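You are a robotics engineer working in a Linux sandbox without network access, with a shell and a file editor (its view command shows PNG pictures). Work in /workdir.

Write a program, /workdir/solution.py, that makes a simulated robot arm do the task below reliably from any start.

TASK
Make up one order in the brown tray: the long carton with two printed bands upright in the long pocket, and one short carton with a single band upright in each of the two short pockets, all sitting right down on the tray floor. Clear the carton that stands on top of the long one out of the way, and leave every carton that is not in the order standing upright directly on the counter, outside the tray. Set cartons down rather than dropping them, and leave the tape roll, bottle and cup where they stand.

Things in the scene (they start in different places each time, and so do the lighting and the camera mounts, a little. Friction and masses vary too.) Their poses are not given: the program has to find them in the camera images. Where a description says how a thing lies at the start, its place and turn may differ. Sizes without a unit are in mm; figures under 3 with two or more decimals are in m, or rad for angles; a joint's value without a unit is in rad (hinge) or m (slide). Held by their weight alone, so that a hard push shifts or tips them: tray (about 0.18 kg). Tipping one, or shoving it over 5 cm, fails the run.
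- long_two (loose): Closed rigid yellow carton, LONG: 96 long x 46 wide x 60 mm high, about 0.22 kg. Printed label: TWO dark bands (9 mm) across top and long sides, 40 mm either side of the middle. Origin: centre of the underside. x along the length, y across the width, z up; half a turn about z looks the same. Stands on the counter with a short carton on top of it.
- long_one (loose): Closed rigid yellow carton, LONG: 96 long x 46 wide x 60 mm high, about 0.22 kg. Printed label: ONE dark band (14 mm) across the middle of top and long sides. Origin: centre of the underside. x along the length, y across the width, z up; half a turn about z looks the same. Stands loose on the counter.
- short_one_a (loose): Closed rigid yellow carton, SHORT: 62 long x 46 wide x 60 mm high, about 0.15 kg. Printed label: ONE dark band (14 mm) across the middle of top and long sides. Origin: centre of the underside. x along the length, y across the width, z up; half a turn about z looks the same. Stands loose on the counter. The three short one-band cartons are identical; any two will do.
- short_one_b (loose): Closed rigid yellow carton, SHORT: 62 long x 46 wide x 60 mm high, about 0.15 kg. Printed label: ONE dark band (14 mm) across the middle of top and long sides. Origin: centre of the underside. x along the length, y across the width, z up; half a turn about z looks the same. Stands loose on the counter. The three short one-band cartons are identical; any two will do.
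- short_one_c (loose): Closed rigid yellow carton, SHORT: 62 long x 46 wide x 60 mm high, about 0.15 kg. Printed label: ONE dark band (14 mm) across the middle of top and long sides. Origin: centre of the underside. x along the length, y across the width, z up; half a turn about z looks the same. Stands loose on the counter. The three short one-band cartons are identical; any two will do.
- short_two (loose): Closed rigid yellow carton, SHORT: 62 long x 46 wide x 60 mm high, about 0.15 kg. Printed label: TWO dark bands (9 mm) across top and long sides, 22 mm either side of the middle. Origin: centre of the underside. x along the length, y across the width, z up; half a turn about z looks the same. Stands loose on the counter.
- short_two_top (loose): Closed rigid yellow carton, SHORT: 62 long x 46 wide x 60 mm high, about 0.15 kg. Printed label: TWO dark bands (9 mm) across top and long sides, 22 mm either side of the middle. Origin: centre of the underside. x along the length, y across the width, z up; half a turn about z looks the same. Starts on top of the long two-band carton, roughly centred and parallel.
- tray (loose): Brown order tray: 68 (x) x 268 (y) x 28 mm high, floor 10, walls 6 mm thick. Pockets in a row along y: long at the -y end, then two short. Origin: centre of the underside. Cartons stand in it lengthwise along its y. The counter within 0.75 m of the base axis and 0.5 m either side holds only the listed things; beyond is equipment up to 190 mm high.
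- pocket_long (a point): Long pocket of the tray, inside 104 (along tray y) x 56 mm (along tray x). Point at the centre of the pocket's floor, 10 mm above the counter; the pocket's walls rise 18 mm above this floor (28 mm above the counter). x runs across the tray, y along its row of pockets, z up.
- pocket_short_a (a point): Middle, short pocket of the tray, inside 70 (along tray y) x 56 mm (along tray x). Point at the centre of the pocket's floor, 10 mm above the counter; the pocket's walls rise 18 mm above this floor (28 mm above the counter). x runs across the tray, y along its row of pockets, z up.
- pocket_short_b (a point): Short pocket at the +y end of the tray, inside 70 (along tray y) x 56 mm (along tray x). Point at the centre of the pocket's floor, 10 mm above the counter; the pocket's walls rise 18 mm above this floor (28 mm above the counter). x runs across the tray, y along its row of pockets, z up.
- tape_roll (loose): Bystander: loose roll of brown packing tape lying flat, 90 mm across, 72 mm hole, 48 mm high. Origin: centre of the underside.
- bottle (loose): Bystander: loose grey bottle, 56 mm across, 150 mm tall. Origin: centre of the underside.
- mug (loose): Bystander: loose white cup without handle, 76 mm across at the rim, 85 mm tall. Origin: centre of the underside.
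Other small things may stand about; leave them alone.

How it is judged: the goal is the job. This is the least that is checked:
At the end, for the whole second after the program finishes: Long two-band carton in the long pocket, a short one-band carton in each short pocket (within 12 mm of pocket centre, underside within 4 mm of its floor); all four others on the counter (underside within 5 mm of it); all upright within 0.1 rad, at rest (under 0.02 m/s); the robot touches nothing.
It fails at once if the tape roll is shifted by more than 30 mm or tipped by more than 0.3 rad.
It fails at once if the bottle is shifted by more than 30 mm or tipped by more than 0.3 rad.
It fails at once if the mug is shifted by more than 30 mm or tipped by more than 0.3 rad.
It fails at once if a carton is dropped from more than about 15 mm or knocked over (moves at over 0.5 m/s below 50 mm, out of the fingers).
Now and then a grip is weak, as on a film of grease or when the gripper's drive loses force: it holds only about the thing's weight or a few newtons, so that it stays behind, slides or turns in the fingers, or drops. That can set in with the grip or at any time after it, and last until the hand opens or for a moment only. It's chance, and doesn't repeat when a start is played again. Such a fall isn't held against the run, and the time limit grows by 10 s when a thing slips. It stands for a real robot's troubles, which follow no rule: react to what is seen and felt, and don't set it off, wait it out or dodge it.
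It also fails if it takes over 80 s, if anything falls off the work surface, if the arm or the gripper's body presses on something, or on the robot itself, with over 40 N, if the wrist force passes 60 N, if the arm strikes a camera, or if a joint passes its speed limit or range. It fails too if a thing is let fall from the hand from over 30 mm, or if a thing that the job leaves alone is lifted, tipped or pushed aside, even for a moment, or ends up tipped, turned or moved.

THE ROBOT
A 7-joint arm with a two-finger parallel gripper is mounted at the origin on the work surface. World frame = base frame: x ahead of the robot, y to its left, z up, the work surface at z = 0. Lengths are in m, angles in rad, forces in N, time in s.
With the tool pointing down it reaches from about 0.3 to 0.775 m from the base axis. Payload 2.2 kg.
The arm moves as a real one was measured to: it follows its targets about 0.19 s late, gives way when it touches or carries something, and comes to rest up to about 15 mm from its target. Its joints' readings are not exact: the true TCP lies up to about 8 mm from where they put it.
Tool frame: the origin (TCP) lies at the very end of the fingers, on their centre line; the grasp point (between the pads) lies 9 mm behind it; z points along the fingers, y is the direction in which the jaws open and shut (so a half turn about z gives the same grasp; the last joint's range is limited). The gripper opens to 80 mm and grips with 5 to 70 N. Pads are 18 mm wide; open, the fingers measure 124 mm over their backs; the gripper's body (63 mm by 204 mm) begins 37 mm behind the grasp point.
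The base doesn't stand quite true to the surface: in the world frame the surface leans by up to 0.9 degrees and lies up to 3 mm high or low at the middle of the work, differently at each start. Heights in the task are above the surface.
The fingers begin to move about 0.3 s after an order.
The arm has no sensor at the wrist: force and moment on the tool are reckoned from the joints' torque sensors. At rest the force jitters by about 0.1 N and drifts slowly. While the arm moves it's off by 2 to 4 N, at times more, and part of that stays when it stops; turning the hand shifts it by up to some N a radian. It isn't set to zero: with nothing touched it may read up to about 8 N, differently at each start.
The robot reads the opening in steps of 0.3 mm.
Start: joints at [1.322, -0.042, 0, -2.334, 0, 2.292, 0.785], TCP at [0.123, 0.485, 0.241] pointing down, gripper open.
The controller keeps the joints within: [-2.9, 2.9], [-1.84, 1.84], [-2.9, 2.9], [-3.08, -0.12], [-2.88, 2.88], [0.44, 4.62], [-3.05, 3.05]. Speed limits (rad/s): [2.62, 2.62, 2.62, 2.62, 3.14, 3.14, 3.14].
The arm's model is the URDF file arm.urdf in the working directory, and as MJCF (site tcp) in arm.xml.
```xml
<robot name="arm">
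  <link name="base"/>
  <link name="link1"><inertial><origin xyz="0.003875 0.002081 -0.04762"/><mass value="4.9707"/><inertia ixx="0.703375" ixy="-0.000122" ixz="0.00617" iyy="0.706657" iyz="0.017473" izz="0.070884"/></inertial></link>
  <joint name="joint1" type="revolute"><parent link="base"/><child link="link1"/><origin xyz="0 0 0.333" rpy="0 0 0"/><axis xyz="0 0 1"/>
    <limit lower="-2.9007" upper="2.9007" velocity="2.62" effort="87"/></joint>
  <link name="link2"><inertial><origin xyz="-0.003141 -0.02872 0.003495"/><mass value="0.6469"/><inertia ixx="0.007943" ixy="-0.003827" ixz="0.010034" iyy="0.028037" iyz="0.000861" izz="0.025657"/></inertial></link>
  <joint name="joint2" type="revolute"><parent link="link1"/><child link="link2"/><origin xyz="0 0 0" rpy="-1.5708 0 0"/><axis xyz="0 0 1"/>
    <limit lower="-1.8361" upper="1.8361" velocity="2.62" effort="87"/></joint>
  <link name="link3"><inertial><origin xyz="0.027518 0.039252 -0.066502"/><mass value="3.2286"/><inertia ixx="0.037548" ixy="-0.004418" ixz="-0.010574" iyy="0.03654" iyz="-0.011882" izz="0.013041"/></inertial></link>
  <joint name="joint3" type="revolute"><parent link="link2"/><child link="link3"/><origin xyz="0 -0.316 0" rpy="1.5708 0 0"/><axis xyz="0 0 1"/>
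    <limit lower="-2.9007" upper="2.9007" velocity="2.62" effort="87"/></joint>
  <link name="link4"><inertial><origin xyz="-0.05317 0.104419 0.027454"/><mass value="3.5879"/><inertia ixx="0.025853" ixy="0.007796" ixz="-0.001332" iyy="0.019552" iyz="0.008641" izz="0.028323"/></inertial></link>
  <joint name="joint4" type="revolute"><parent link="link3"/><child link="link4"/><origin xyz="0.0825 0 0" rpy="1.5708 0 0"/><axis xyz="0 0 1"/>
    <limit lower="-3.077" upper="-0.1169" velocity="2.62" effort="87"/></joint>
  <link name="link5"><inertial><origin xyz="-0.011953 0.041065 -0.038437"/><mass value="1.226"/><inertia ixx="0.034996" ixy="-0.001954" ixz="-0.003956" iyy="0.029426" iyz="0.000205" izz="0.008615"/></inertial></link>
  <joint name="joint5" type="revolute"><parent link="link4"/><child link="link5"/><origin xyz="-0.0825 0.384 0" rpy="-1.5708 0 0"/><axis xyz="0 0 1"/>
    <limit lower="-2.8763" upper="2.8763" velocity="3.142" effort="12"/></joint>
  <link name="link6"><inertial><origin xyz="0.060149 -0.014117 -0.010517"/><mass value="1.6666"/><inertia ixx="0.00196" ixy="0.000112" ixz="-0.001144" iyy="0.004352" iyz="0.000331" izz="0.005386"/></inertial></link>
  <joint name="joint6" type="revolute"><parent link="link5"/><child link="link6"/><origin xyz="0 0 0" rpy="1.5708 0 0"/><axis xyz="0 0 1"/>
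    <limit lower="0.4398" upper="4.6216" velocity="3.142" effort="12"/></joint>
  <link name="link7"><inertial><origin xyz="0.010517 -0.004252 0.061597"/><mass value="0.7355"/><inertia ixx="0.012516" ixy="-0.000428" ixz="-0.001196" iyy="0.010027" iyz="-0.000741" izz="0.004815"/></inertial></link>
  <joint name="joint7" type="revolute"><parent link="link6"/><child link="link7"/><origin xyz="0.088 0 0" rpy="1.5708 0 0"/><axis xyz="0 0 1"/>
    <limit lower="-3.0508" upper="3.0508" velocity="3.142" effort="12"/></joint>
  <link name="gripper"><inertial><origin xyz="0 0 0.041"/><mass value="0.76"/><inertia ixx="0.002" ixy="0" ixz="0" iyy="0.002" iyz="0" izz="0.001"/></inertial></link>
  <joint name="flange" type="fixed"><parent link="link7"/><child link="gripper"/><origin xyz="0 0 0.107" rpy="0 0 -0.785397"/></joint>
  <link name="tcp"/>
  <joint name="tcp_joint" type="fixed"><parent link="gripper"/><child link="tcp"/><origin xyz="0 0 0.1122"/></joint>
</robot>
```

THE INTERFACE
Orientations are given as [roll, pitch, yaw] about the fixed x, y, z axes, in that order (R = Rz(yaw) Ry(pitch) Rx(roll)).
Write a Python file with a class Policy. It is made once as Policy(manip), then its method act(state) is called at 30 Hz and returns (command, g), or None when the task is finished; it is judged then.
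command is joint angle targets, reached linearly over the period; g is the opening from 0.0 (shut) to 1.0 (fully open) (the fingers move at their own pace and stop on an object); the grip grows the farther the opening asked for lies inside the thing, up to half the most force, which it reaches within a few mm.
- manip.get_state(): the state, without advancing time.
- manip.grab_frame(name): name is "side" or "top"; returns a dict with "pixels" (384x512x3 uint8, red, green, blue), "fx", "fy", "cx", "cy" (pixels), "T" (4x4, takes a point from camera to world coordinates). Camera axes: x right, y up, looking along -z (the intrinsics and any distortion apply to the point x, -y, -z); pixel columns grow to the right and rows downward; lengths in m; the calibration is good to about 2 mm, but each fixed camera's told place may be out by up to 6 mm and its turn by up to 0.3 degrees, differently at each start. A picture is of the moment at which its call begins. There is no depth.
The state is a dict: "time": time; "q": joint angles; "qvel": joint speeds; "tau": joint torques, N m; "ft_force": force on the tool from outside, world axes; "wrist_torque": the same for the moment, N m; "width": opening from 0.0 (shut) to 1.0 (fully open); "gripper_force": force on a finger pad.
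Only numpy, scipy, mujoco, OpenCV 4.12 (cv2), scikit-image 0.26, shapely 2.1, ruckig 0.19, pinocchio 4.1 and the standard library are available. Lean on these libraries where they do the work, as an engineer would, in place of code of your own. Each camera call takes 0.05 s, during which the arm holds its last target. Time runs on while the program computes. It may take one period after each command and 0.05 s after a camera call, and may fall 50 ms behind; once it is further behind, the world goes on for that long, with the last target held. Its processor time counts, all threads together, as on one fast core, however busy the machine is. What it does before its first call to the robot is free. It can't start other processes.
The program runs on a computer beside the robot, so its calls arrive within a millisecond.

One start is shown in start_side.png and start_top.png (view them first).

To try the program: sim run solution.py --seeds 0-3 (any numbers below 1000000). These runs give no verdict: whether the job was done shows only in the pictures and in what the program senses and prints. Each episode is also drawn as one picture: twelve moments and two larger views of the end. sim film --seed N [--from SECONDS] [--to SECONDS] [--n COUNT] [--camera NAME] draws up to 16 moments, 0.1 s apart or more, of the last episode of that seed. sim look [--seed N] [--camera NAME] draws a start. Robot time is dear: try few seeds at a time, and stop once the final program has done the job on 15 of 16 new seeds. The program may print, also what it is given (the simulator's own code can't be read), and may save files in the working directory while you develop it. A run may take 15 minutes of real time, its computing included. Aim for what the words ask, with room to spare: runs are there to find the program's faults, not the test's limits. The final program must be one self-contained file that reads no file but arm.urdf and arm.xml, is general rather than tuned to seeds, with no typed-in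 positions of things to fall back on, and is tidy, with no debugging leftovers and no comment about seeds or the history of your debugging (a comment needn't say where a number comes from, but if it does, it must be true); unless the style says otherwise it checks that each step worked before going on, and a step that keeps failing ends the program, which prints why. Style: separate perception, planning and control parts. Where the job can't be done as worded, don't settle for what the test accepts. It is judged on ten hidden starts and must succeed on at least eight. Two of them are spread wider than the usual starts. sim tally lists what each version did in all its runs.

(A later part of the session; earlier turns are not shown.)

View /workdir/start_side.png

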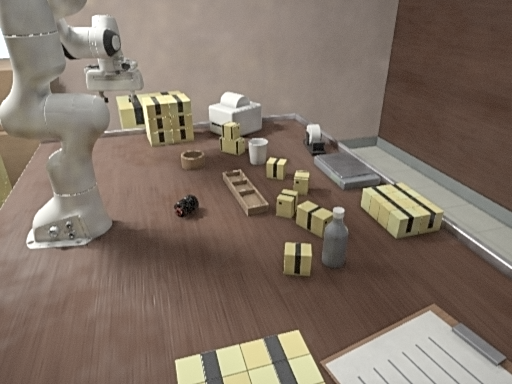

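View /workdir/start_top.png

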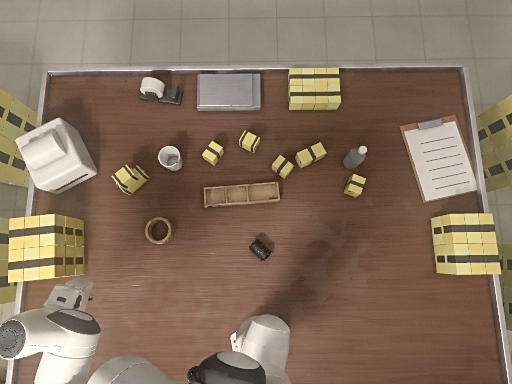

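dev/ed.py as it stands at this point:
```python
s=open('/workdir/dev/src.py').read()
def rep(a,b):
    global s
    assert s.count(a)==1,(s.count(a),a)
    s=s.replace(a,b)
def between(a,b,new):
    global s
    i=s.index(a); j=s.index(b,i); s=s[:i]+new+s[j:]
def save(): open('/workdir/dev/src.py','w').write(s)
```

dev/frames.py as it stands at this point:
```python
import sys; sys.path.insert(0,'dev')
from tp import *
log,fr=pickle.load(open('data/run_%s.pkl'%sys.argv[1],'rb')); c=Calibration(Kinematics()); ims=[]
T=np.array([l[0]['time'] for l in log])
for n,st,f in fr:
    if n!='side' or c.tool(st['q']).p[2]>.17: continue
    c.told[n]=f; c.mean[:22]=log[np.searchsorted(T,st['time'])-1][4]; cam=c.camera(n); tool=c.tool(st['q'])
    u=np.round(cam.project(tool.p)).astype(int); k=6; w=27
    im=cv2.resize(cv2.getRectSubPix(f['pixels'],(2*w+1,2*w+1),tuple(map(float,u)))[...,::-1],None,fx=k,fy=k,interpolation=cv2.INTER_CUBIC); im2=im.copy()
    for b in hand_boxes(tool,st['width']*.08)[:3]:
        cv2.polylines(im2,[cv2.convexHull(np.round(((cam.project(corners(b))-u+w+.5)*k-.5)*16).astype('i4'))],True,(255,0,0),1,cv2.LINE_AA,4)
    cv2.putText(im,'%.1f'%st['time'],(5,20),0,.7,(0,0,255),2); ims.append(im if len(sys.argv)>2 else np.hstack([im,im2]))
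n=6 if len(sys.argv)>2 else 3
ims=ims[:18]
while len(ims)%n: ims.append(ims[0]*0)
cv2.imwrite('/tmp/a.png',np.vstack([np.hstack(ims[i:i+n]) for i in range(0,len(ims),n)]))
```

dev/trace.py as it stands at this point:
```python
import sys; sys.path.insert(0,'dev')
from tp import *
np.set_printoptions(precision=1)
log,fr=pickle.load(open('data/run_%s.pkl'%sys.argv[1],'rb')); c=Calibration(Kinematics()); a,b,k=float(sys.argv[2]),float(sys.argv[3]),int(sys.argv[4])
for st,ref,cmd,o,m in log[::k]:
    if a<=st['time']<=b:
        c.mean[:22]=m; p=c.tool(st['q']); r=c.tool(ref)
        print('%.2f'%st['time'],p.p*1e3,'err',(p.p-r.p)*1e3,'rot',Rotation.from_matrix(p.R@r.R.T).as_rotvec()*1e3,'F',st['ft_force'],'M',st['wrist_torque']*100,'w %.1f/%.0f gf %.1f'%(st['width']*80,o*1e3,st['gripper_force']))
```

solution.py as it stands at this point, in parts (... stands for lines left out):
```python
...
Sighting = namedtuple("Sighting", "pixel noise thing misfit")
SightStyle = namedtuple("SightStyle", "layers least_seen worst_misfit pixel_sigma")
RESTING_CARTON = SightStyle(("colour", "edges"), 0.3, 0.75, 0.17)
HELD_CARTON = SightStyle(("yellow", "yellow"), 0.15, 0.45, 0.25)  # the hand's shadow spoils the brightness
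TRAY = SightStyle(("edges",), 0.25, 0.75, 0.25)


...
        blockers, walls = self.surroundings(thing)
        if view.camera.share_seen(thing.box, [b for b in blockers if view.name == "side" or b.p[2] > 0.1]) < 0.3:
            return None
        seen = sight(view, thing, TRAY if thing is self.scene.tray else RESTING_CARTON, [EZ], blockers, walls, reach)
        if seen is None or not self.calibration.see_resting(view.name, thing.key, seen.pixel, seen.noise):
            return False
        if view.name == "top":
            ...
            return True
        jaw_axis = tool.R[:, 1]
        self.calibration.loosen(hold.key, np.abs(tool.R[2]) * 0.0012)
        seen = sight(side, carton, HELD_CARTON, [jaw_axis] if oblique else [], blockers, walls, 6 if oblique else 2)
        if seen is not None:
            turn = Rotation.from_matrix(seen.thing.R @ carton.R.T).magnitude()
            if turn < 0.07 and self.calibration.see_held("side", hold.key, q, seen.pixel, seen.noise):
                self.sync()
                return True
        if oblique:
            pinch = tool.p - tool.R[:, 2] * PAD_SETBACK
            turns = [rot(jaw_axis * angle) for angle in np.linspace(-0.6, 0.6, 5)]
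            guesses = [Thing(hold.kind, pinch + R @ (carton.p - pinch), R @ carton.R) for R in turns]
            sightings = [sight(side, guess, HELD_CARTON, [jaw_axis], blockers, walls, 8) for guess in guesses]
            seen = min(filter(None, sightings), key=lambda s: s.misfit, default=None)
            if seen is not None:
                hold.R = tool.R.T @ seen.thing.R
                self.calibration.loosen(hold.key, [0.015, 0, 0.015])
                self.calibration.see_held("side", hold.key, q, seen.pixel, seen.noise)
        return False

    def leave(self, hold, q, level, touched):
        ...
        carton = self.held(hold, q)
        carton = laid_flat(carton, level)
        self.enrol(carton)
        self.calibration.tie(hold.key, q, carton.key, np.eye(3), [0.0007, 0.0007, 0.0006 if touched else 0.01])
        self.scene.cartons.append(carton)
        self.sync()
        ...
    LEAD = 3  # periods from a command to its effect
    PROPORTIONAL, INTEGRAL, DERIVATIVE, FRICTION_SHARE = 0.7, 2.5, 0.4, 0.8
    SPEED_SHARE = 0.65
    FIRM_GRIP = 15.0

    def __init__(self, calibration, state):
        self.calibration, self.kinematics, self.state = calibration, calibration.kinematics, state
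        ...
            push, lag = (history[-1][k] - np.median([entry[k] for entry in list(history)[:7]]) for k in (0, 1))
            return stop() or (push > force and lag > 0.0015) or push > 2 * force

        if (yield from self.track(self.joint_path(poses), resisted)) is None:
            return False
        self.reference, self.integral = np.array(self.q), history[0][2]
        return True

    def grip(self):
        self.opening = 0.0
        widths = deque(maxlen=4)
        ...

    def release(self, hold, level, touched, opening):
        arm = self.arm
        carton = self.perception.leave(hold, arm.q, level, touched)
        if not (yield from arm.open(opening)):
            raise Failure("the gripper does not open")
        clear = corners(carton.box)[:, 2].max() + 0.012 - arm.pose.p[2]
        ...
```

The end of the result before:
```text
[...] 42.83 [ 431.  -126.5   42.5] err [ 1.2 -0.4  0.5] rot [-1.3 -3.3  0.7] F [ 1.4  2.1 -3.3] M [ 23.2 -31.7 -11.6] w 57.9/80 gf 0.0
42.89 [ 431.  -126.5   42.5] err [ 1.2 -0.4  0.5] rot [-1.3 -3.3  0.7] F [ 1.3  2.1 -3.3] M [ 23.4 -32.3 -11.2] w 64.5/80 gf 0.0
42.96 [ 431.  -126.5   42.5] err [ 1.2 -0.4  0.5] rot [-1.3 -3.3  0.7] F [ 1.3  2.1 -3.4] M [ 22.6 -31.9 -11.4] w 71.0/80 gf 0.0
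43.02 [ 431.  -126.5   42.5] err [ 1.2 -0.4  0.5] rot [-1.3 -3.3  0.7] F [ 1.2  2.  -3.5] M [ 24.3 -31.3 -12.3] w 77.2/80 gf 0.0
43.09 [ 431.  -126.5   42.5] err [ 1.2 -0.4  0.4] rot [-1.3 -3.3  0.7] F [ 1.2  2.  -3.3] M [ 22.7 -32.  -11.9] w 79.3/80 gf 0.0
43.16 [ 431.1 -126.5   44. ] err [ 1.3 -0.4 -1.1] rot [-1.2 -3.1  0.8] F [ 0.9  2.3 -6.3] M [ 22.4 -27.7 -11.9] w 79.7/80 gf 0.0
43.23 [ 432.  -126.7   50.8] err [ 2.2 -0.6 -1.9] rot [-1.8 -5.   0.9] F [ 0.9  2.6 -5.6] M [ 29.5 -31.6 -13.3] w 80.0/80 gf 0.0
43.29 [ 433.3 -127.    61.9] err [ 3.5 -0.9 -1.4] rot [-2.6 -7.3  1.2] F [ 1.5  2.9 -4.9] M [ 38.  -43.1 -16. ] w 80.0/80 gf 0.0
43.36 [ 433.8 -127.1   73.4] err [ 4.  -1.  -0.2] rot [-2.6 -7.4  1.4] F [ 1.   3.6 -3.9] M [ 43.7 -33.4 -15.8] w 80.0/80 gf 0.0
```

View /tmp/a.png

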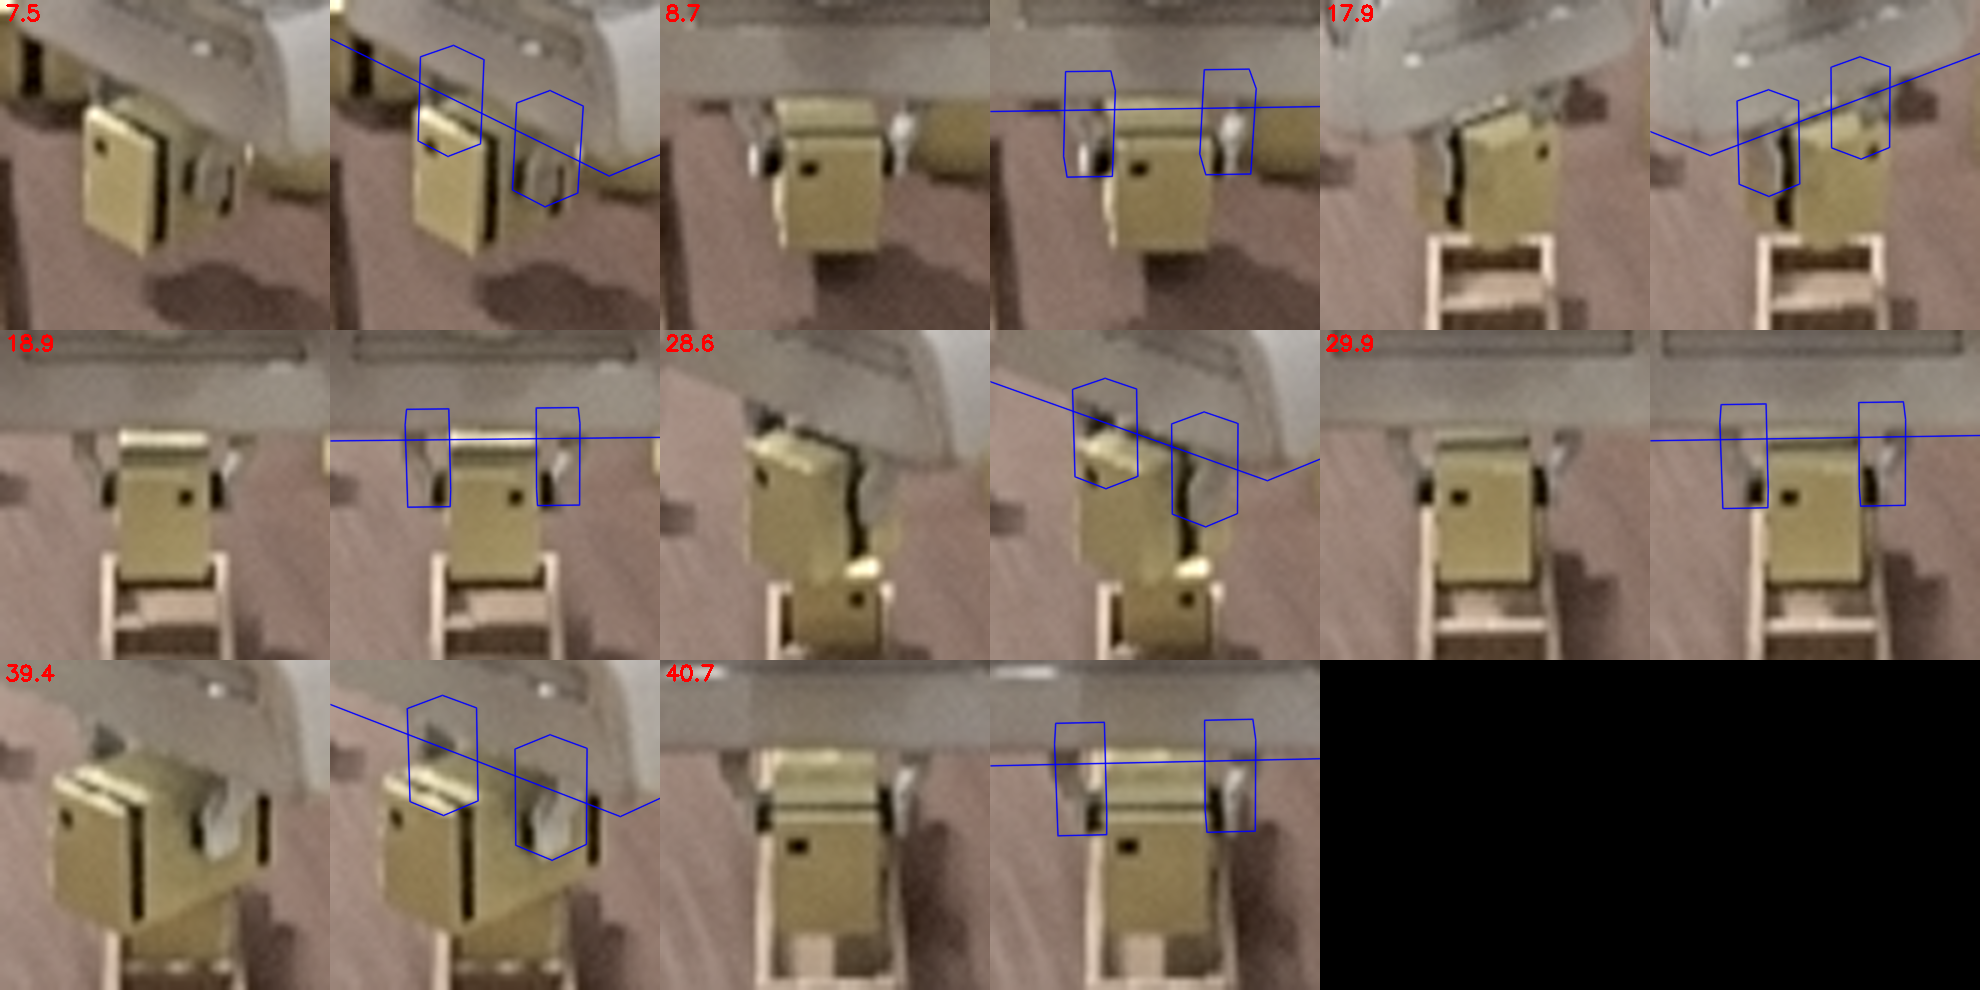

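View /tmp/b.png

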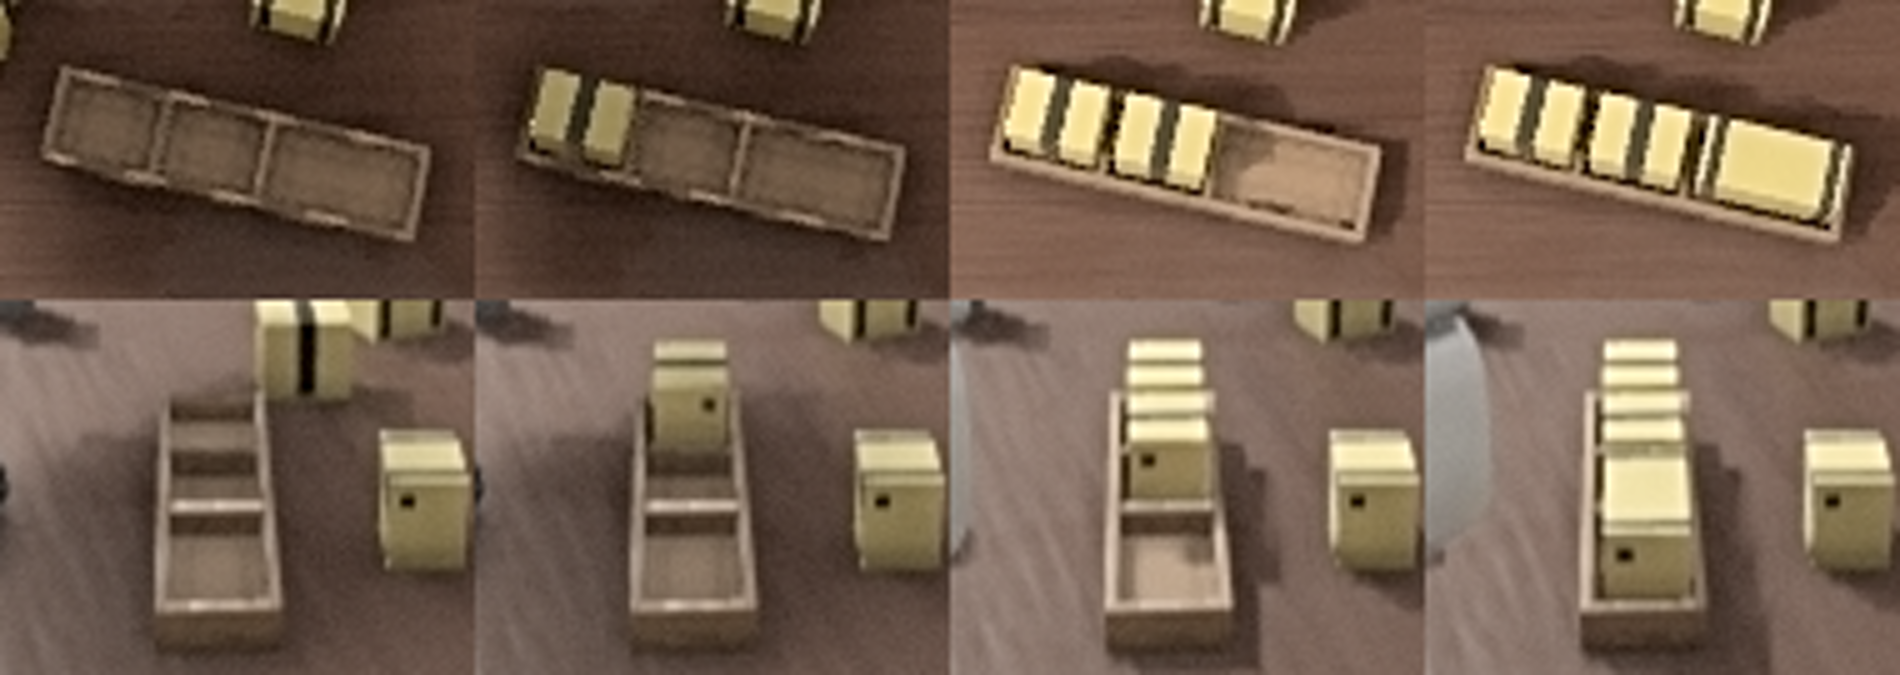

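```bash
cd /workdir; python - <<'E'
import sys; sys.path.insert(0,'dev')
from ed import *
rep('''HELD_CARTON = SightStyle(("yellow", "yellow"), 0.15, 0.45, 0.25)  # the hand's shadow spoils the brightness
''','''# The hand's shadow and the tray's bright rim spoil the brightness, so these two go by yellowness alone.
HELD_CARTON = SightStyle(("yellow", "yellow"), 0.15, 0.45, 0.28)
CARTON_AT_TRAY = SightStyle(("yellow", "yellow"), 0.15, 0.45, 0.55)
''')
rep('''        seen = sight(view, thing, TRAY if thing is self.scene.tray else RESTING_CARTON, [EZ], blockers, walls, reach)
''','''        if thing is self.scene.tray:
            seen = sight(view, thing, TRAY, [EZ], blockers, walls)
        elif view.name == "side" and self.scene.pocket_of(thing):
            seen = sight(view, thing, CARTON_AT_TRAY, [], blockers, walls)
        else:
            seen = sight(view, thing, RESTING_CARTON, [EZ], blockers, walls, reach)
''')
between("        seen = sight(side, carton, HELD_CARTON, [jaw_axis] if","        if oblique:",'''        if oblique:
            seen = sight(side, carton, HELD_CARTON, [jaw_axis], blockers, walls, 6)
            if seen: DEBUG('  hold turn', Rotation.from_matrix(seen.thing.R @ carton.R.T).as_rotvec() @ jaw_axis)
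            square = seen is not None and Rotation.from_matrix(seen.thing.R @ carton.R.T).magnitude() < 0.09
            seen = square and sight(side, replace(carton, p=seen.thing.p), HELD_CARTON, [], blockers, walls)
        else:
            seen = sight(side, carton, CARTON_AT_TRAY, [], blockers, walls, 2)
        if seen and self.calibration.see_held("side", hold.key, q, seen.pixel, seen.noise):
            self.sync()
            return True
''')
rep('''        if (yield from self.track(self.joint_path(poses), resisted)) is None:
            return False
        self.reference, self.integral = np.array(self.q), history[0][2]
        return True
''','''        if (yield from self.track(self.joint_path(poses), resisted)) is None:
            return False
        self.reference, = self.joint_path([raised(self.pose, self.error[2])])[-1:]
        self.integral = history[0][2]
        return True
''')
rep("self.reference, = self.joint_path([raised(self.pose, self.error[2])])[-1:]","self.reference = self.joint_path([raised(self.pose, self.error[2])])[-1]")
rep('''        carton = self.perception.leave(hold, arm.q, level, touched)
''','''        arm.opening = opening
        yield from arm.hold(arm.FINGER_DELAY)
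        carton = self.perception.leave(hold, arm.q, level, touched)
''')
rep("    FIRM_GRIP = 15.0\n","    FIRM_GRIP, FINGER_DELAY = 15.0, 0.25\n")
rep("[0.0007, 0.0007, 0.0006 if touched else 0.01]","[0.0007, 0.0007, 0.0009 if touched else 0.01]")
save()
E
cat > dev/summ.sh <<'E'
for f in $(ls -tr data/run*.txt | tail -$1); do echo "== $f"; grep -E "MOVE|PRINT|final|leave|turn|stray|chi [1-9][0-9]+\." $f | grep -v "e-0" | cut -c1-150; done
E
python dev/build.py;  sim run dev/dbg.py --seeds 2-5; sh dev/summ.sh 4
```

```text
seed 2: ran (50.62 s, 1.18 s of it while the program computed)
  peaks (forces smoothed over 0.04 s; joint_speed as a share of its limit): {'wrist_N': 8.96, 'joint_speed': 0.63}
  printed:
    49.1 The order is complete.
    data/run_0.2345
seed 3: ran (50.31 s, 0.97 s of it while the program computed)
  peaks (forces smoothed over 0.04 s; joint_speed as a share of its limit): {'wrist_N': 11.44, 'joint_speed': 0.62}
  printed:
    28.4 The grip is weak; gripping again.
    48.8 The order is complete.
    data/run_0.2324
seed 4: ran (64.21 s, 1.81 s of it while the program computed)
  peaks (forces smoothed over 0.04 s; joint_speed as a share of its limit): {'wrist_N': 12.19, 'joint_speed': 0.59}
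  printed:
    6.0 The grip is weak; gripping again.
    30.4 The grip is weak; gripping again.
    45.7 The carton has slipped in the fingers; allowing for that.
    62.7 The order is complete.
    data/run_0.2384
seed 5: ran (47.07 s, 1.27 s of it while the program computed)
  peaks (forces smoothed over 0.04 s; joint_speed as a share of its limit): {'wrist_N': 8.77, 'joint_speed': 0.64}
  printed:
    16.9 The carton has slipped in the fingers; allowing for that.
    28.6 The carton has slipped in the fingers; allowing for that.
    45.6 The order is complete.
    data/run_0.2367
seed 2 drawn, picture: /workdir/pics/film_17_2.png
seed 3 drawn, picture: /workdir/pics/film_17_3.png
seed 4 drawn, picture: /workdir/pics/film_17_4.png
seed 5 drawn, picture: /workdir/pics/film_17_5.png
4 run
== data/run_0.2367.txt
0.0 MOVE short_two [ 0.686 -0.126  0.09 ] -> [0.58 0.1  0.03] room 0.0160 merit 0.0160 0.08 0.08 [0.    0.    0.003]
7.1   hold turn -0.07078017149869598
9.5   leave: underside 0.0001
12.0 MOVE short_one [0.495 0.292 0.03 ] -> [0.459 0.11  0.04 ] room 0.0170 merit 0.0170 0.08 0.08 [0.    0.    0.003]
16.9   hold turn 0.10565737972244432
16.9   new turn 0.10891859275519987
16.9 PRINT The carton has slipped in the fingers; allowing for that.
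19.8   leave: underside 0.0064
19.8    upd [0.    0.    0.007] chi 12.128380079297292 sd [0.001 0.001 0.001]
22.1 MOVE short_one [0.436 0.523 0.03 ] -> [0.45  0.034 0.04 ] room 0.0170 merit 0.0170 0.08 0.08 [0.    0.    0.003]
28.6   hold turn 0.14078324492613145
28.6   new turn 0.09558299372196254
28.6 PRINT The carton has slipped in the fingers; allowing for that.
31.7   leave: underside 0.0034
34.1 MOVE long_two [ 0.691 -0.12   0.03 ] -> [ 0.441 -0.059  0.04 ] room 0.0140 merit 0.0075 0.072 0.08 [0.    0.    0.016]
40.4   hold turn -0.013071695288641267
43.3   leave: underside 0.0002
45.6 PRINT The order is complete.
45.6 final short_one [ 2.983 -0.331  0.   ]
45.6 final short_one [ 2.525 -1.831  0.   ]
45.6 final long_two [ 2.651 -2.657  0.   ]
== data/run_0.2345.txt
0.0 MOVE short_two [ 0.501 -0.417  0.09 ] -> [0.4  0.12 0.03] room 0.0170 merit 0.0078 0.08 0.08 [-0.016  0.     0.004]
9.3   hold turn -0.04339485547611051
12.0   leave: underside 0.0009
14.5 MOVE short_one [0.621 0.344 0.03 ] -> [0.527 0.159 0.04 ] room 0.0170 merit 0.0170 0.08 0.08 [0.    0.    0.003]
19.9   hold turn 0.052962697070755065
22.8   leave: underside 0.0005
25.1 MOVE short_one [ 0.53  -0.271  0.03 ] -> [0.511 0.085 0.04 ] room 0.0170 merit 0.0170 0.08 0.06 [0.    0.    0.003]
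31.3   hold turn 0.042397577930244935
34.4   leave: underside -0.0006
36.9 MOVE long_two [ 0.505 -0.421  0.03 ] -> [ 0.492 -0.006  0.04 ] room 0.0111 merit 0.0017 0.08 0.08 [-0.032  0.     0.003]
43.4   hold turn -0.0336485442344335
46.7   leave: underside -0.0000
49.1 PRINT The order is complete.
49.1 final short_one [ 1.796 -0.439  0.   ]
49.1 final short_one [ 1.552 -0.241  0.   ]
49.1 final long_two [2.534 0.117 0.   ]
== data/run_0.2324.txt
0.0 MOVE short_two [ 0.662 -0.182  0.09 ] -> [ 0.34 -0.18  0.03] room 0.0170 merit 0.0170 0.08 0.08 [0.    0.    0.003]
7.4   hold turn -0.011921202414178364
9.8   leave: underside -0.0005
12.3 MOVE short_one [ 0.548 -0.354  0.03 ] -> [ 0.466 -0.018  0.04 ] room 0.0170 merit 0.0170 0.08 0.08 [0.    0.    0.003]
18.9   hold turn 0.03220670145176399
21.7   leave: underside 0.0005
24.3 MOVE short_one [ 0.415 -0.457  0.03 ] -> [ 0.469 -0.093  0.04 ] room 0.0170 merit 0.0170 0.08 0.08 [0.    0.    0.003]
28.4 PRINT The grip is weak; gripping again.
32.2   hold turn -0.04872483529860317
35.7   leave: underside 0.0012
38.1 MOVE long_two [ 0.665 -0.181  0.03 ] -> [ 0.472 -0.186  0.04 ] room 0.0170 merit 0.0170 0.08 0.08 [0.    0.    0.003]
43.5   hold turn -0.02041118310485168
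46.5   leave: underside 0.0016
48.8 PRINT The order is complete.
48.8 final short_one [ 2.56  -2.351  0.   ]
48.8 final short_one [ 2.465 -1.62   0.   ]
48.8 final long_two [ 1.814 -1.227  0.   ]
== data/run_0.2384.txt
0.0 MOVE short_two [ 0.503 -0.36   0.09 ] -> [ 0.38 -0.16  0.03] room 0.0170 merit 0.0170 0.08 0.08 [0.    0.    0.003]
6.0 PRINT The grip is weak; gripping again.
9.4   hold turn 0.061014634490178306
12.0   leave: underside -0.0006
14.4 MOVE long_two [ 0.506 -0.366  0.03 ] -> [0.44 0.08 0.03] room 0.0169 merit 0.0170 0.08 0.08 [0.    0.    0.003]
21.1   hold turn -0.013793296824507814
23.6   leave: underside -0.0003
26.0 MOVE long_two [0.441 0.081 0.03 ] -> [ 0.51 -0.18  0.04] room 0.0163 merit -0.0049 0.08 0.08 [-0.028  0.     0.019]
30.4 PRINT The grip is weak; gripping again.
34.0   hold turn -0.010177516428023194
37.6   leave: underside 0.0003
40.5 MOVE short_one [ 0.692 -0.032  0.03 ] -> [ 0.547 -0.016  0.04 ] room 0.0170 merit 0.0170 0.08 0.08 [0.    0.    0.003]
45.7   hold turn -0.10557149253548727
45.7   new turn -0.10557149253548727
45.7 PRINT The carton has slipped in the fingers; allowing for that.
48.8   leave: underside 0.0008
51.2 MOVE short_one [0.622 0.252 0.03 ] -> [ 0.53 -0.09  0.04] room 0.0170 merit 0.0170 0.08 0.08 [0.    0.    0.003]
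57.1   hold turn -0.0064253316482423915
60.3   leave: underside -0.0018
62.7 PRINT The order is complete.
62.7 final long_two [2.151 0.828 0.   ]
62.7 final short_one [ 2.264 -0.972  0.   ]
62.7 final short_one [ 2.382 -0.205  0.   ]
```

View /workdir/pics/film_17_4.png

```bash
cd /workdir; export OMP_NUM_THREADS=1; python dev/frames.py 0.2367; grep -v "^0.0" data/run_0.2367.txt | cut -c1-110;  python dev/trace.py 0.2367 18.9 20.3 2; python dev/trace.py 0.2345 45.9 47.2 2
```

View /tmp/a.png

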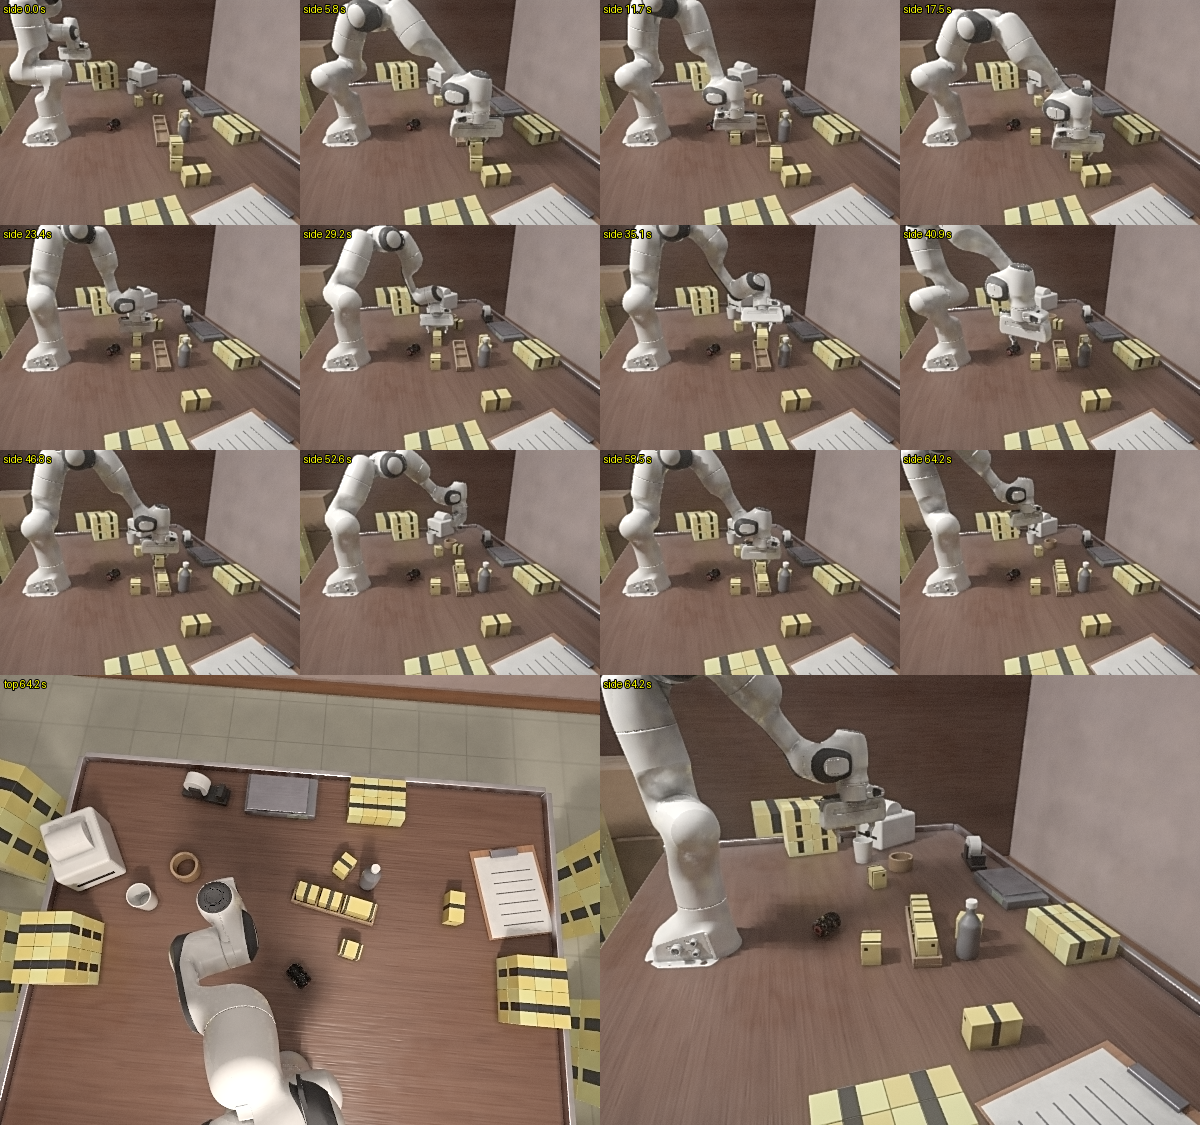

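```text
5.5    upd [ 0. -0.] chi 4.529938742943741e-06 sd [0.001 0.001]
7.1   sight side short_two seen 0.33 misfit 0.11
7.1   hold turn -0.07078017149869598
7.1   sight side short_two seen 0.33 misfit 0.11
7.1    upd [ 0.955 -0.044] chi 1.5081172821032296 sd [0.319 0.294]
8.1   sight side short_two seen 0.47 misfit 0.13
8.1    upd [ 0.669 -0.156] chi 0.5707532088200987 sd [0.569 0.56 ]
8.1   correct [  0.979   1.273 -22.09 ]
9.5   leave: underside 0.0001
9.5    upd [0. 0. 0.] chi 0.019839120034504013 sd [0.001 0.001 0.001]
12.0   sight top short_two seen 0.99 misfit 0.20
12.0    upd [-0.36  -0.307] chi 0.5949003472758359 sd [0.171 0.174]
12.0   sight side short_two seen 0.73 misfit 0.55
12.0    upd [ 0.037 -0.107] chi 0.2341054208731368 sd [0.214 0.19 ]
12.0   sight top long_two seen 0.98 misfit 0.19
12.0    upd [1.17  0.893] chi 0.07599852670265195 sd [0.171 0.172]
12.0   sight side long_two seen 0.73 misfit 0.41
12.0    upd [-0.075  0.044] chi 0.08585616527547704 sd [0.183 0.173]
12.0   sight top tray seen 1.00 misfit 0.54
12.0    upd [-0.062 -0.09 ] chi 0.06593266234729925 sd [0.255 0.252]
12.0   sight side tray seen 0.99 misfit 0.42
12.0    upd [-0.139 -0.008] chi 0.14764355650552982 sd [0.252 0.252]
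12.0 MOVE short_one [0.495 0.292 0.03 ] -> [0.459 0.11  0.04 ] room 0.0170 merit 0.0170 0.08 0.08 [0.    0.   
15.5    upd [-0.  0.] chi 4.365033825720632e-06 sd [0.001 0.001]
16.9   sight side short_one seen 0.39 misfit 0.14
16.9   hold turn 0.10565737972244432
16.9   sight side short_one seen 0.41 misfit 0.14
16.9   sight side short_one seen 0.40 misfit 0.14
16.9   sight side short_one seen 0.39 misfit 0.14
16.9   sight side short_one seen 0.39 misfit 0.14
16.9   sight side short_one seen 0.39 misfit 0.14
16.9   new turn 0.10891859275519987
16.9    upd [-0.     1.003] chi 0.05948305739031074 sd [0.307 0.299]
16.9 PRINT The carton has slipped in the fingers; allowing for that.
18.1   sight side short_one seen 0.53 misfit 0.14
18.1    upd [ 0.172 -0.267] chi 0.21405821244363085 sd [0.559 0.562]
18.1   correct [  0.116   0.004 -39.641]
19.8   leave: underside 0.0064
19.8    upd [0.    0.    0.007] chi 12.128380079297292 sd [0.001 0.001 0.001]
22.1   sight top short_one seen 0.92 misfit 0.26
22.1    upd [-1.037  0.077] chi 3.1930025934629964 sd [0.173 0.178]
22.1   sight side short_one seen 0.74 misfit 0.17
22.1    upd [0.062 0.173] chi 0.09872637949594792 sd [0.56  0.563]
22.1   sight top tray seen 0.81 misfit 0.56
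22.1    upd [-0.068 -0.375] chi 0.8707402916596337 sd [0.255 0.253]
22.1   sight side tray seen 0.85 misfit 0.46
22.1    upd [-0.288 -0.097] chi 0.7532724432495506 sd [0.253 0.253]
22.1 MOVE short_one [0.436 0.523 0.03 ] -> [0.45  0.034 0.04 ] room 0.0170 merit 0.0170 0.08 0.08 [0.    0.   
25.9    upd [ 0. -0.] chi 7.04612449502627e-06 sd [0.001 0.001]
28.6   sight side short_one seen 0.25 misfit 0.13
28.6   hold turn 0.14078324492613145
28.6   sight side short_one seen 0.37 misfit 0.23
28.6   sight side short_one seen 0.25 misfit 0.13
28.6   sight side short_one seen 0.25 misfit 0.13
28.6   sight side short_one seen 0.25 misfit 0.12
28.6   sight side short_one seen 0.24 misfit 0.11
28.6   new turn 0.09558299372196254
28.6    upd [0.526 0.644] chi 0.030853251378384888 sd [0.322 0.348]
28.6 PRINT The carton has slipped in the fingers; allowing for that.
29.9   sight side short_one seen 0.43 misfit 0.13
29.9    upd [ 0.215 -0.327] chi 0.2991164910202797 sd [0.559 0.619]
29.9   correct [  0.099   0.058 -39.607]
31.7   leave: underside 0.0034
31.7    upd [0.    0.    0.004] chi 3.8029976077134693 sd [0.001 0.001 0.001]
34.1   sight top short_one seen 0.92 misfit 0.23
34.1    upd [-0.555  0.047] chi 1.0283735109632537 sd [0.172 0.176]
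34.1   sight side short_one seen 0.45 misfit 0.18
34.1    upd [-0.237 -0.503] chi 0.7936610184051174 sd [0.562 0.6  ]
34.1   sight top tray seen 0.61 misfit 0.55
34.1    upd [-0.021 -0.342] chi 0.7042510926653982 sd [0.257 0.255]
34.1   sight side tray seen 0.70 misfit 0.46
34.1    upd [-0.282 -0.117] chi 0.7949371064490437 sd [0.254 0.254]
34.1 MOVE long_two [ 0.691 -0.12   0.03 ] -> [ 0.441 -0.059  0.04 ] room 0.0140 merit 0.0075 0.072 0.08 [0.   
38.2    upd [-0.  0.] chi 1.583802643430243e-06 sd [0.001 0.001]
40.4   sight side long_two seen 0.41 misfit 0.17
40.4   hold turn -0.013071695288641267
40.4   sight side long_two seen 0.40 misfit 0.17
40.4    upd [-0.239  0.249] chi 0.3169366575127992 sd [0.307 0.318]
41.6   sight side long_two seen 0.54 misfit 0.14
41.6    upd [0.305 0.004] chi 0.24580290306943567 sd [0.556 0.561]
41.6   correct [ -0.044   0.089 -40.011]
43.3   leave: underside 0.0002
43.3    upd [0. 0. 0.] chi 0.05453878149882491 sd [0.001 0.001 0.001]
45.6   sight top long_two seen 0.90 misfit 0.23
45.6    upd [-0.239 -0.003] chi 0.4207259858098062 sd [0.171 0.173]
45.6   sight side long_two seen 0.39 misfit 0.18
45.6    upd [-0.098 -0.354] chi 0.2655911024116767 sd [0.567 0.686]
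45.6   sight top tray seen 0.34 misfit 0.43
45.6    upd [0.55  0.083] chi 1.7150444160302445 sd [0.258 0.253]
45.6   sight side tray seen 0.38 misfit 0.62
45.6    upd [0.257 0.861] chi 8.715367024078523 sd [0.258 0.263]
45.6 PRINT The order is complete.
45.6 cal [-13.43    0.398   0.18    1.358   3.277  -0.015  -0.894   1.586  -2.153   0.009   1.007  -0.541   1.
45.6 final short_one [ 2.983 -0.331  0.   ]
45.6 final short_one [ 2.525 -1.831  0.   ]
45.6 final long_two [ 2.651 -2.657  0.   ]
18.90 [459.  110.9  70.2] err [-0.3  0.2  0.4] rot [-0.   0.7  0.1] F [ 0.6 -2.6 -0.9] M [-66.4 -13.4  56.4] w 45.5/0 gf 34.9
18.97 [458.8 111.1  67.8] err [-0.6  0.3  0.3] rot [0.1 0.9 0.8] F [ 0.2 -2.5 -0.8] M [-71.5   5.6  51.7] w 45.5/0 gf 34.9
19.03 [458.6 111.2  64.9] err [-0.8  0.5 -0. ] rot [-0.5  1.1  0.9] F [-0.1 -2.5 -1. ] M [-69.3  11.4  46.9] w 45.5/0 gf 34.9
19.10 [458.6 111.4  61.9] err [-0.8  0.7 -0.3] rot [-0.2  1.5  0.5] F [-0.1 -2.9 -1.4] M [-72.8   2.8  53.7] w 45.5/0 gf 34.9
19.17 [458.7 111.6  59.1] err [-0.6  0.9 -0.4] rot [0.6 1.9 0.9] F [-0.7 -2.4 -1. ] M [-65.6  31.9  37.7] w 45.5/0 gf 34.9
19.23 [458.9 111.7  56.5] err [-0.4  0.9 -0.4] rot [1.1 1.8 1.1] F [-0.4 -1.9 -1.1] M [-48.2  25.   29.5] w 45.5/0 gf 34.9
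19.30 [459.  111.5  53.9] err [-0.4  0.8 -0.3] rot [0.5 1.1 0.8] F [ 0.2 -2.3 -0.9] M [-66.    6.7  46.9] w 45.5/0 gf 34.9
19.37 [458.9 111.3  51.3] err [-0.4  0.6 -0.3] rot [0.5 0.8 0.3] F [ 0.8 -1.9 -1.3] M [-44.2 -20.9  45.2] w 45.5/0 gf 34.9
19.43 [458.9 111.   48.7] err [-0.4  0.2 -0.2] rot [ 1.   1.2 -0.2] F [ 0.9 -2.8 -0.9] M [-78.3 -20.4  66.6] w 45.5/0 gf 34.9
19.50 [459.2 110.6  46.2] err [-0.2 -0.1  0. ] rot [ 1.1  1.3 -0.4] F [-1.  -5.3  6.8] M [-130.9   18.2   70.1] w 45.5/80 gf 34.9
19.57 [460.6 110.7  46.1] err [ 1.3  0.  -0.1] rot [ 1.4 -3.   0.6] F [ 0.4 -3.2  4.2] M [-88.7   9.5  74.6] w 45.5/80 gf 34.9
19.63 [461.1 111.2  46.5] err [1.8 0.5 0.3] rot [ 1.6 -4.4  1.1] F [ 1.  -3.3 -0.6] M [-87.8 -22.5  72.8] w 45.5/80 gf 34.9
19.70 [461.1 111.3  46.5] err [1.7 0.6 0.3] rot [ 1.6 -4.4  1.4] F [ 1.1 -3.2 -0.7] M [-88.3 -24.3  74.1] w 45.5/80 gf 34.9
19.77 [461.5 112.   46.1] err [1.7 0.6 0.3] rot [ 1.6 -4.4  1.4] F [ 1.3 -3.1 -0.7] M [-87.9 -27.1  74.5] w 45.5/80 gf 34.9
19.83 [461.5 112.   46.1] err [1.7 0.6 0.3] rot [ 1.6 -4.4  1.4] F [ 1.2 -3.3  0.6] M [-92.5 -26.3  74.6] w 46.6/80 gf 0.0
19.90 [461.5 112.   46.2] err [1.8 0.6 0.3] rot [ 1.6 -4.4  1.4] F [ 1.  -3.3  0.6] M [-93.2 -20.6  73.9] w 51.7/80 gf 0.0
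19.97 [461.5 112.   46.2] err [1.8 0.6 0.3] rot [ 1.6 -4.4  1.4] F [ 1.1 -3.3  0.7] M [-94.6 -22.8  74.9] w 57.9/80 gf 0.0
20.03 [461.5 112.   46.2] err [1.8 0.6 0.3] rot [ 1.6 -4.4  1.4] F [ 1.2 -3.3  0.7] M [-94.4 -25.   74.6] w 64.5/80 gf 0.0
20.10 [461.5 112.   46.1] err [1.7 0.6 0.3] rot [ 1.5 -4.2  1.4] F [ 1.2 -3.1  0.7] M [-90.3 -25.8  74.2] w 71.0/80 gf 0.0
20.17 [461.4 111.9  46.1] err [1.6 0.5 0.3] rot [ 1.3 -3.8  1.3] F [ 1.2 -3.1  0.8] M [-85.2 -23.7  69.5] w 76.9/80 gf 0.0
20.23 [461.3 111.9  46.1] err [1.6 0.5 0.1] rot [ 1.2 -3.5  1.3] F [ 1.2 -3.1  0.7] M [-86.8 -23.6  70.4] w 79.0/80 gf 0.0
20.30 [461.4 111.8  47.5] err [ 1.6  0.4 -1. ] rot [ 0.9 -3.5 -0. ] F [ 0.8 -3.  -1.5] M [-79.3 -22.1  67.8] w 79.3/80 gf 0.0
45.96 [485.3 -36.8  56.8] err [-0.2 -0.5 -0.4] rot [-0.2  0.7 -0.9] F [ 0.  -0.6 -5.6] M [-55.2  33.5  -5.2] w 45.9/0 gf 34.7
46.02 [485.4 -36.6  54.3] err [-0.2 -0.2 -0.3] rot [-0.4  0.6 -0.7] F [ 0.1 -1.3 -5.5] M [-52.1  34.4 -10.7] w 45.9/0 gf 34.7
46.09 [485.4 -36.5  51.7] err [-0.1 -0.1 -0.2] rot [-0.1  0.5 -0.7] F [ 0.6 -1.6 -5.7] M [-49.9  37.2  -9.7] w 45.9/0 gf 34.7
46.16 [485.4 -36.5  49.2] err [-0.1 -0.1 -0.1] rot [ 0.2  0.5 -0.7] F [ 0.2 -1.3 -5.4] M [-53.1  34.2  -6.9] w 45.9/0 gf 34.7
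46.23 [485.4 -36.6  46.5] err [-0.1 -0.3 -0. ] rot [ 0.2  0.3 -0.6] F [ 0.3 -0.8 -5.8] M [-53.   35.6  -7.4] w 45.9/0 gf 34.7
46.29 [485.5 -36.8  43.9] err [-0.  -0.4  0. ] rot [ 0.   0.1 -0.7] F [-0.9 -1.6 -1.4] M [-17.7  47.6   0.2] w 45.9/0 gf 34.7
46.36 [487.  -36.8  43.9] err [ 1.5 -0.4  2.7] rot [ 0.7 -4.6 -0.5] F [ 0.3 -0.8 -3.9] M [-35.4  31.   -2.7] w 45.9/0 gf 34.7
46.42 [488.  -36.6  43.6] err [ 2.5 -0.2 -0.1] rot [ 1.7 -7.7 -0.6] F [-1.7 -0.5  3.7] M [ 2.7 43.4  8.8] w 45.9/80 gf 34.7
46.49 [488.7 -36.4  43.7] err [ 3.2 -0.1 -0. ] rot [  2.  -10.2  -0.4] F [ 0.5 -1.4 -0.7] M [-34.3  24.1  -6.6] w 45.9/80 gf 34.7
46.56 [488.7 -36.4  43.9] err [ 3.2 -0.1  0.2] rot [-0.6 -8.9  1.4] F [ 0.3 -0.9 -5. ] M [-37.9  28.6  -7.2] w 45.9/80 gf 34.6
46.62 [488.9 -36.3  44.1] err [3.3 0.1 0.4] rot [-2.9 -7.7  2.1] F [-0.2 -0.7 -5.2] M [-38.9  36.7  -3.4] w 45.9/80 gf 34.7
46.69 [488.8 -36.2  44.2] err [3.3 0.2 0.5] rot [-2.5 -7.   1.7] F [ 0.1 -0.5 -5.5] M [-36.8  30.7  -7.3] w 45.9/80 gf 34.6
46.76 [488.6 -36.2  44.2] err [3.  0.2 0.5] rot [-2.  -6.3  1.6] F [-0.3 -0.4 -3.9] M [-27.9  37.4  -2.8] w 49.0/80 gf 0.0
46.83 [488.5 -36.1  44.5] err [3.  0.2 0.8] rot [-1.7 -6.3  1.7] F [-0.1 -0.6 -3.9] M [-27.2  38.4  -4.8] w 54.8/80 gf 0.0
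46.89 [488.5 -36.1  44.8] err [3.  0.3 1.1] rot [-1.5 -6.5  1.8] F [ 0.3 -0.6 -3.7] M [-27.7  37.3  -4. ] w 61.4/80 gf 0.0
46.96 [488.3 -36.   44.8] err [2.8 0.3 1.1] rot [-1.4 -6.3  1.8] F [ 0.1 -0.9 -3.7] M [-26.   37.9  -5.3] w 67.9/80 gf 0.0
47.02 [487.9 -36.   44.6] err [2.4 0.4 0.9] rot [-1.3 -5.6  1.9] F [ 0.4 -0.8 -4. ] M [-26.5  38.3  -4.5] w 74.5/80 gf 0.0
47.09 [487.5 -35.9  44.4] err [2.  0.4 0.7] rot [-1.2 -4.8  1.9] F [ 0.4 -0.9 -3.8] M [-25.3  39.7  -4.1] w 78.6/80 gf 0.0
47.16 [487.3 -36.   44.6] err [ 1.8  0.4 -0.1] rot [-1.1 -4.5  1.5] F [ 0.2 -0.9 -5.7] M [-25.3  39.4  -7.5] w 79.7/80 gf 0.0
```

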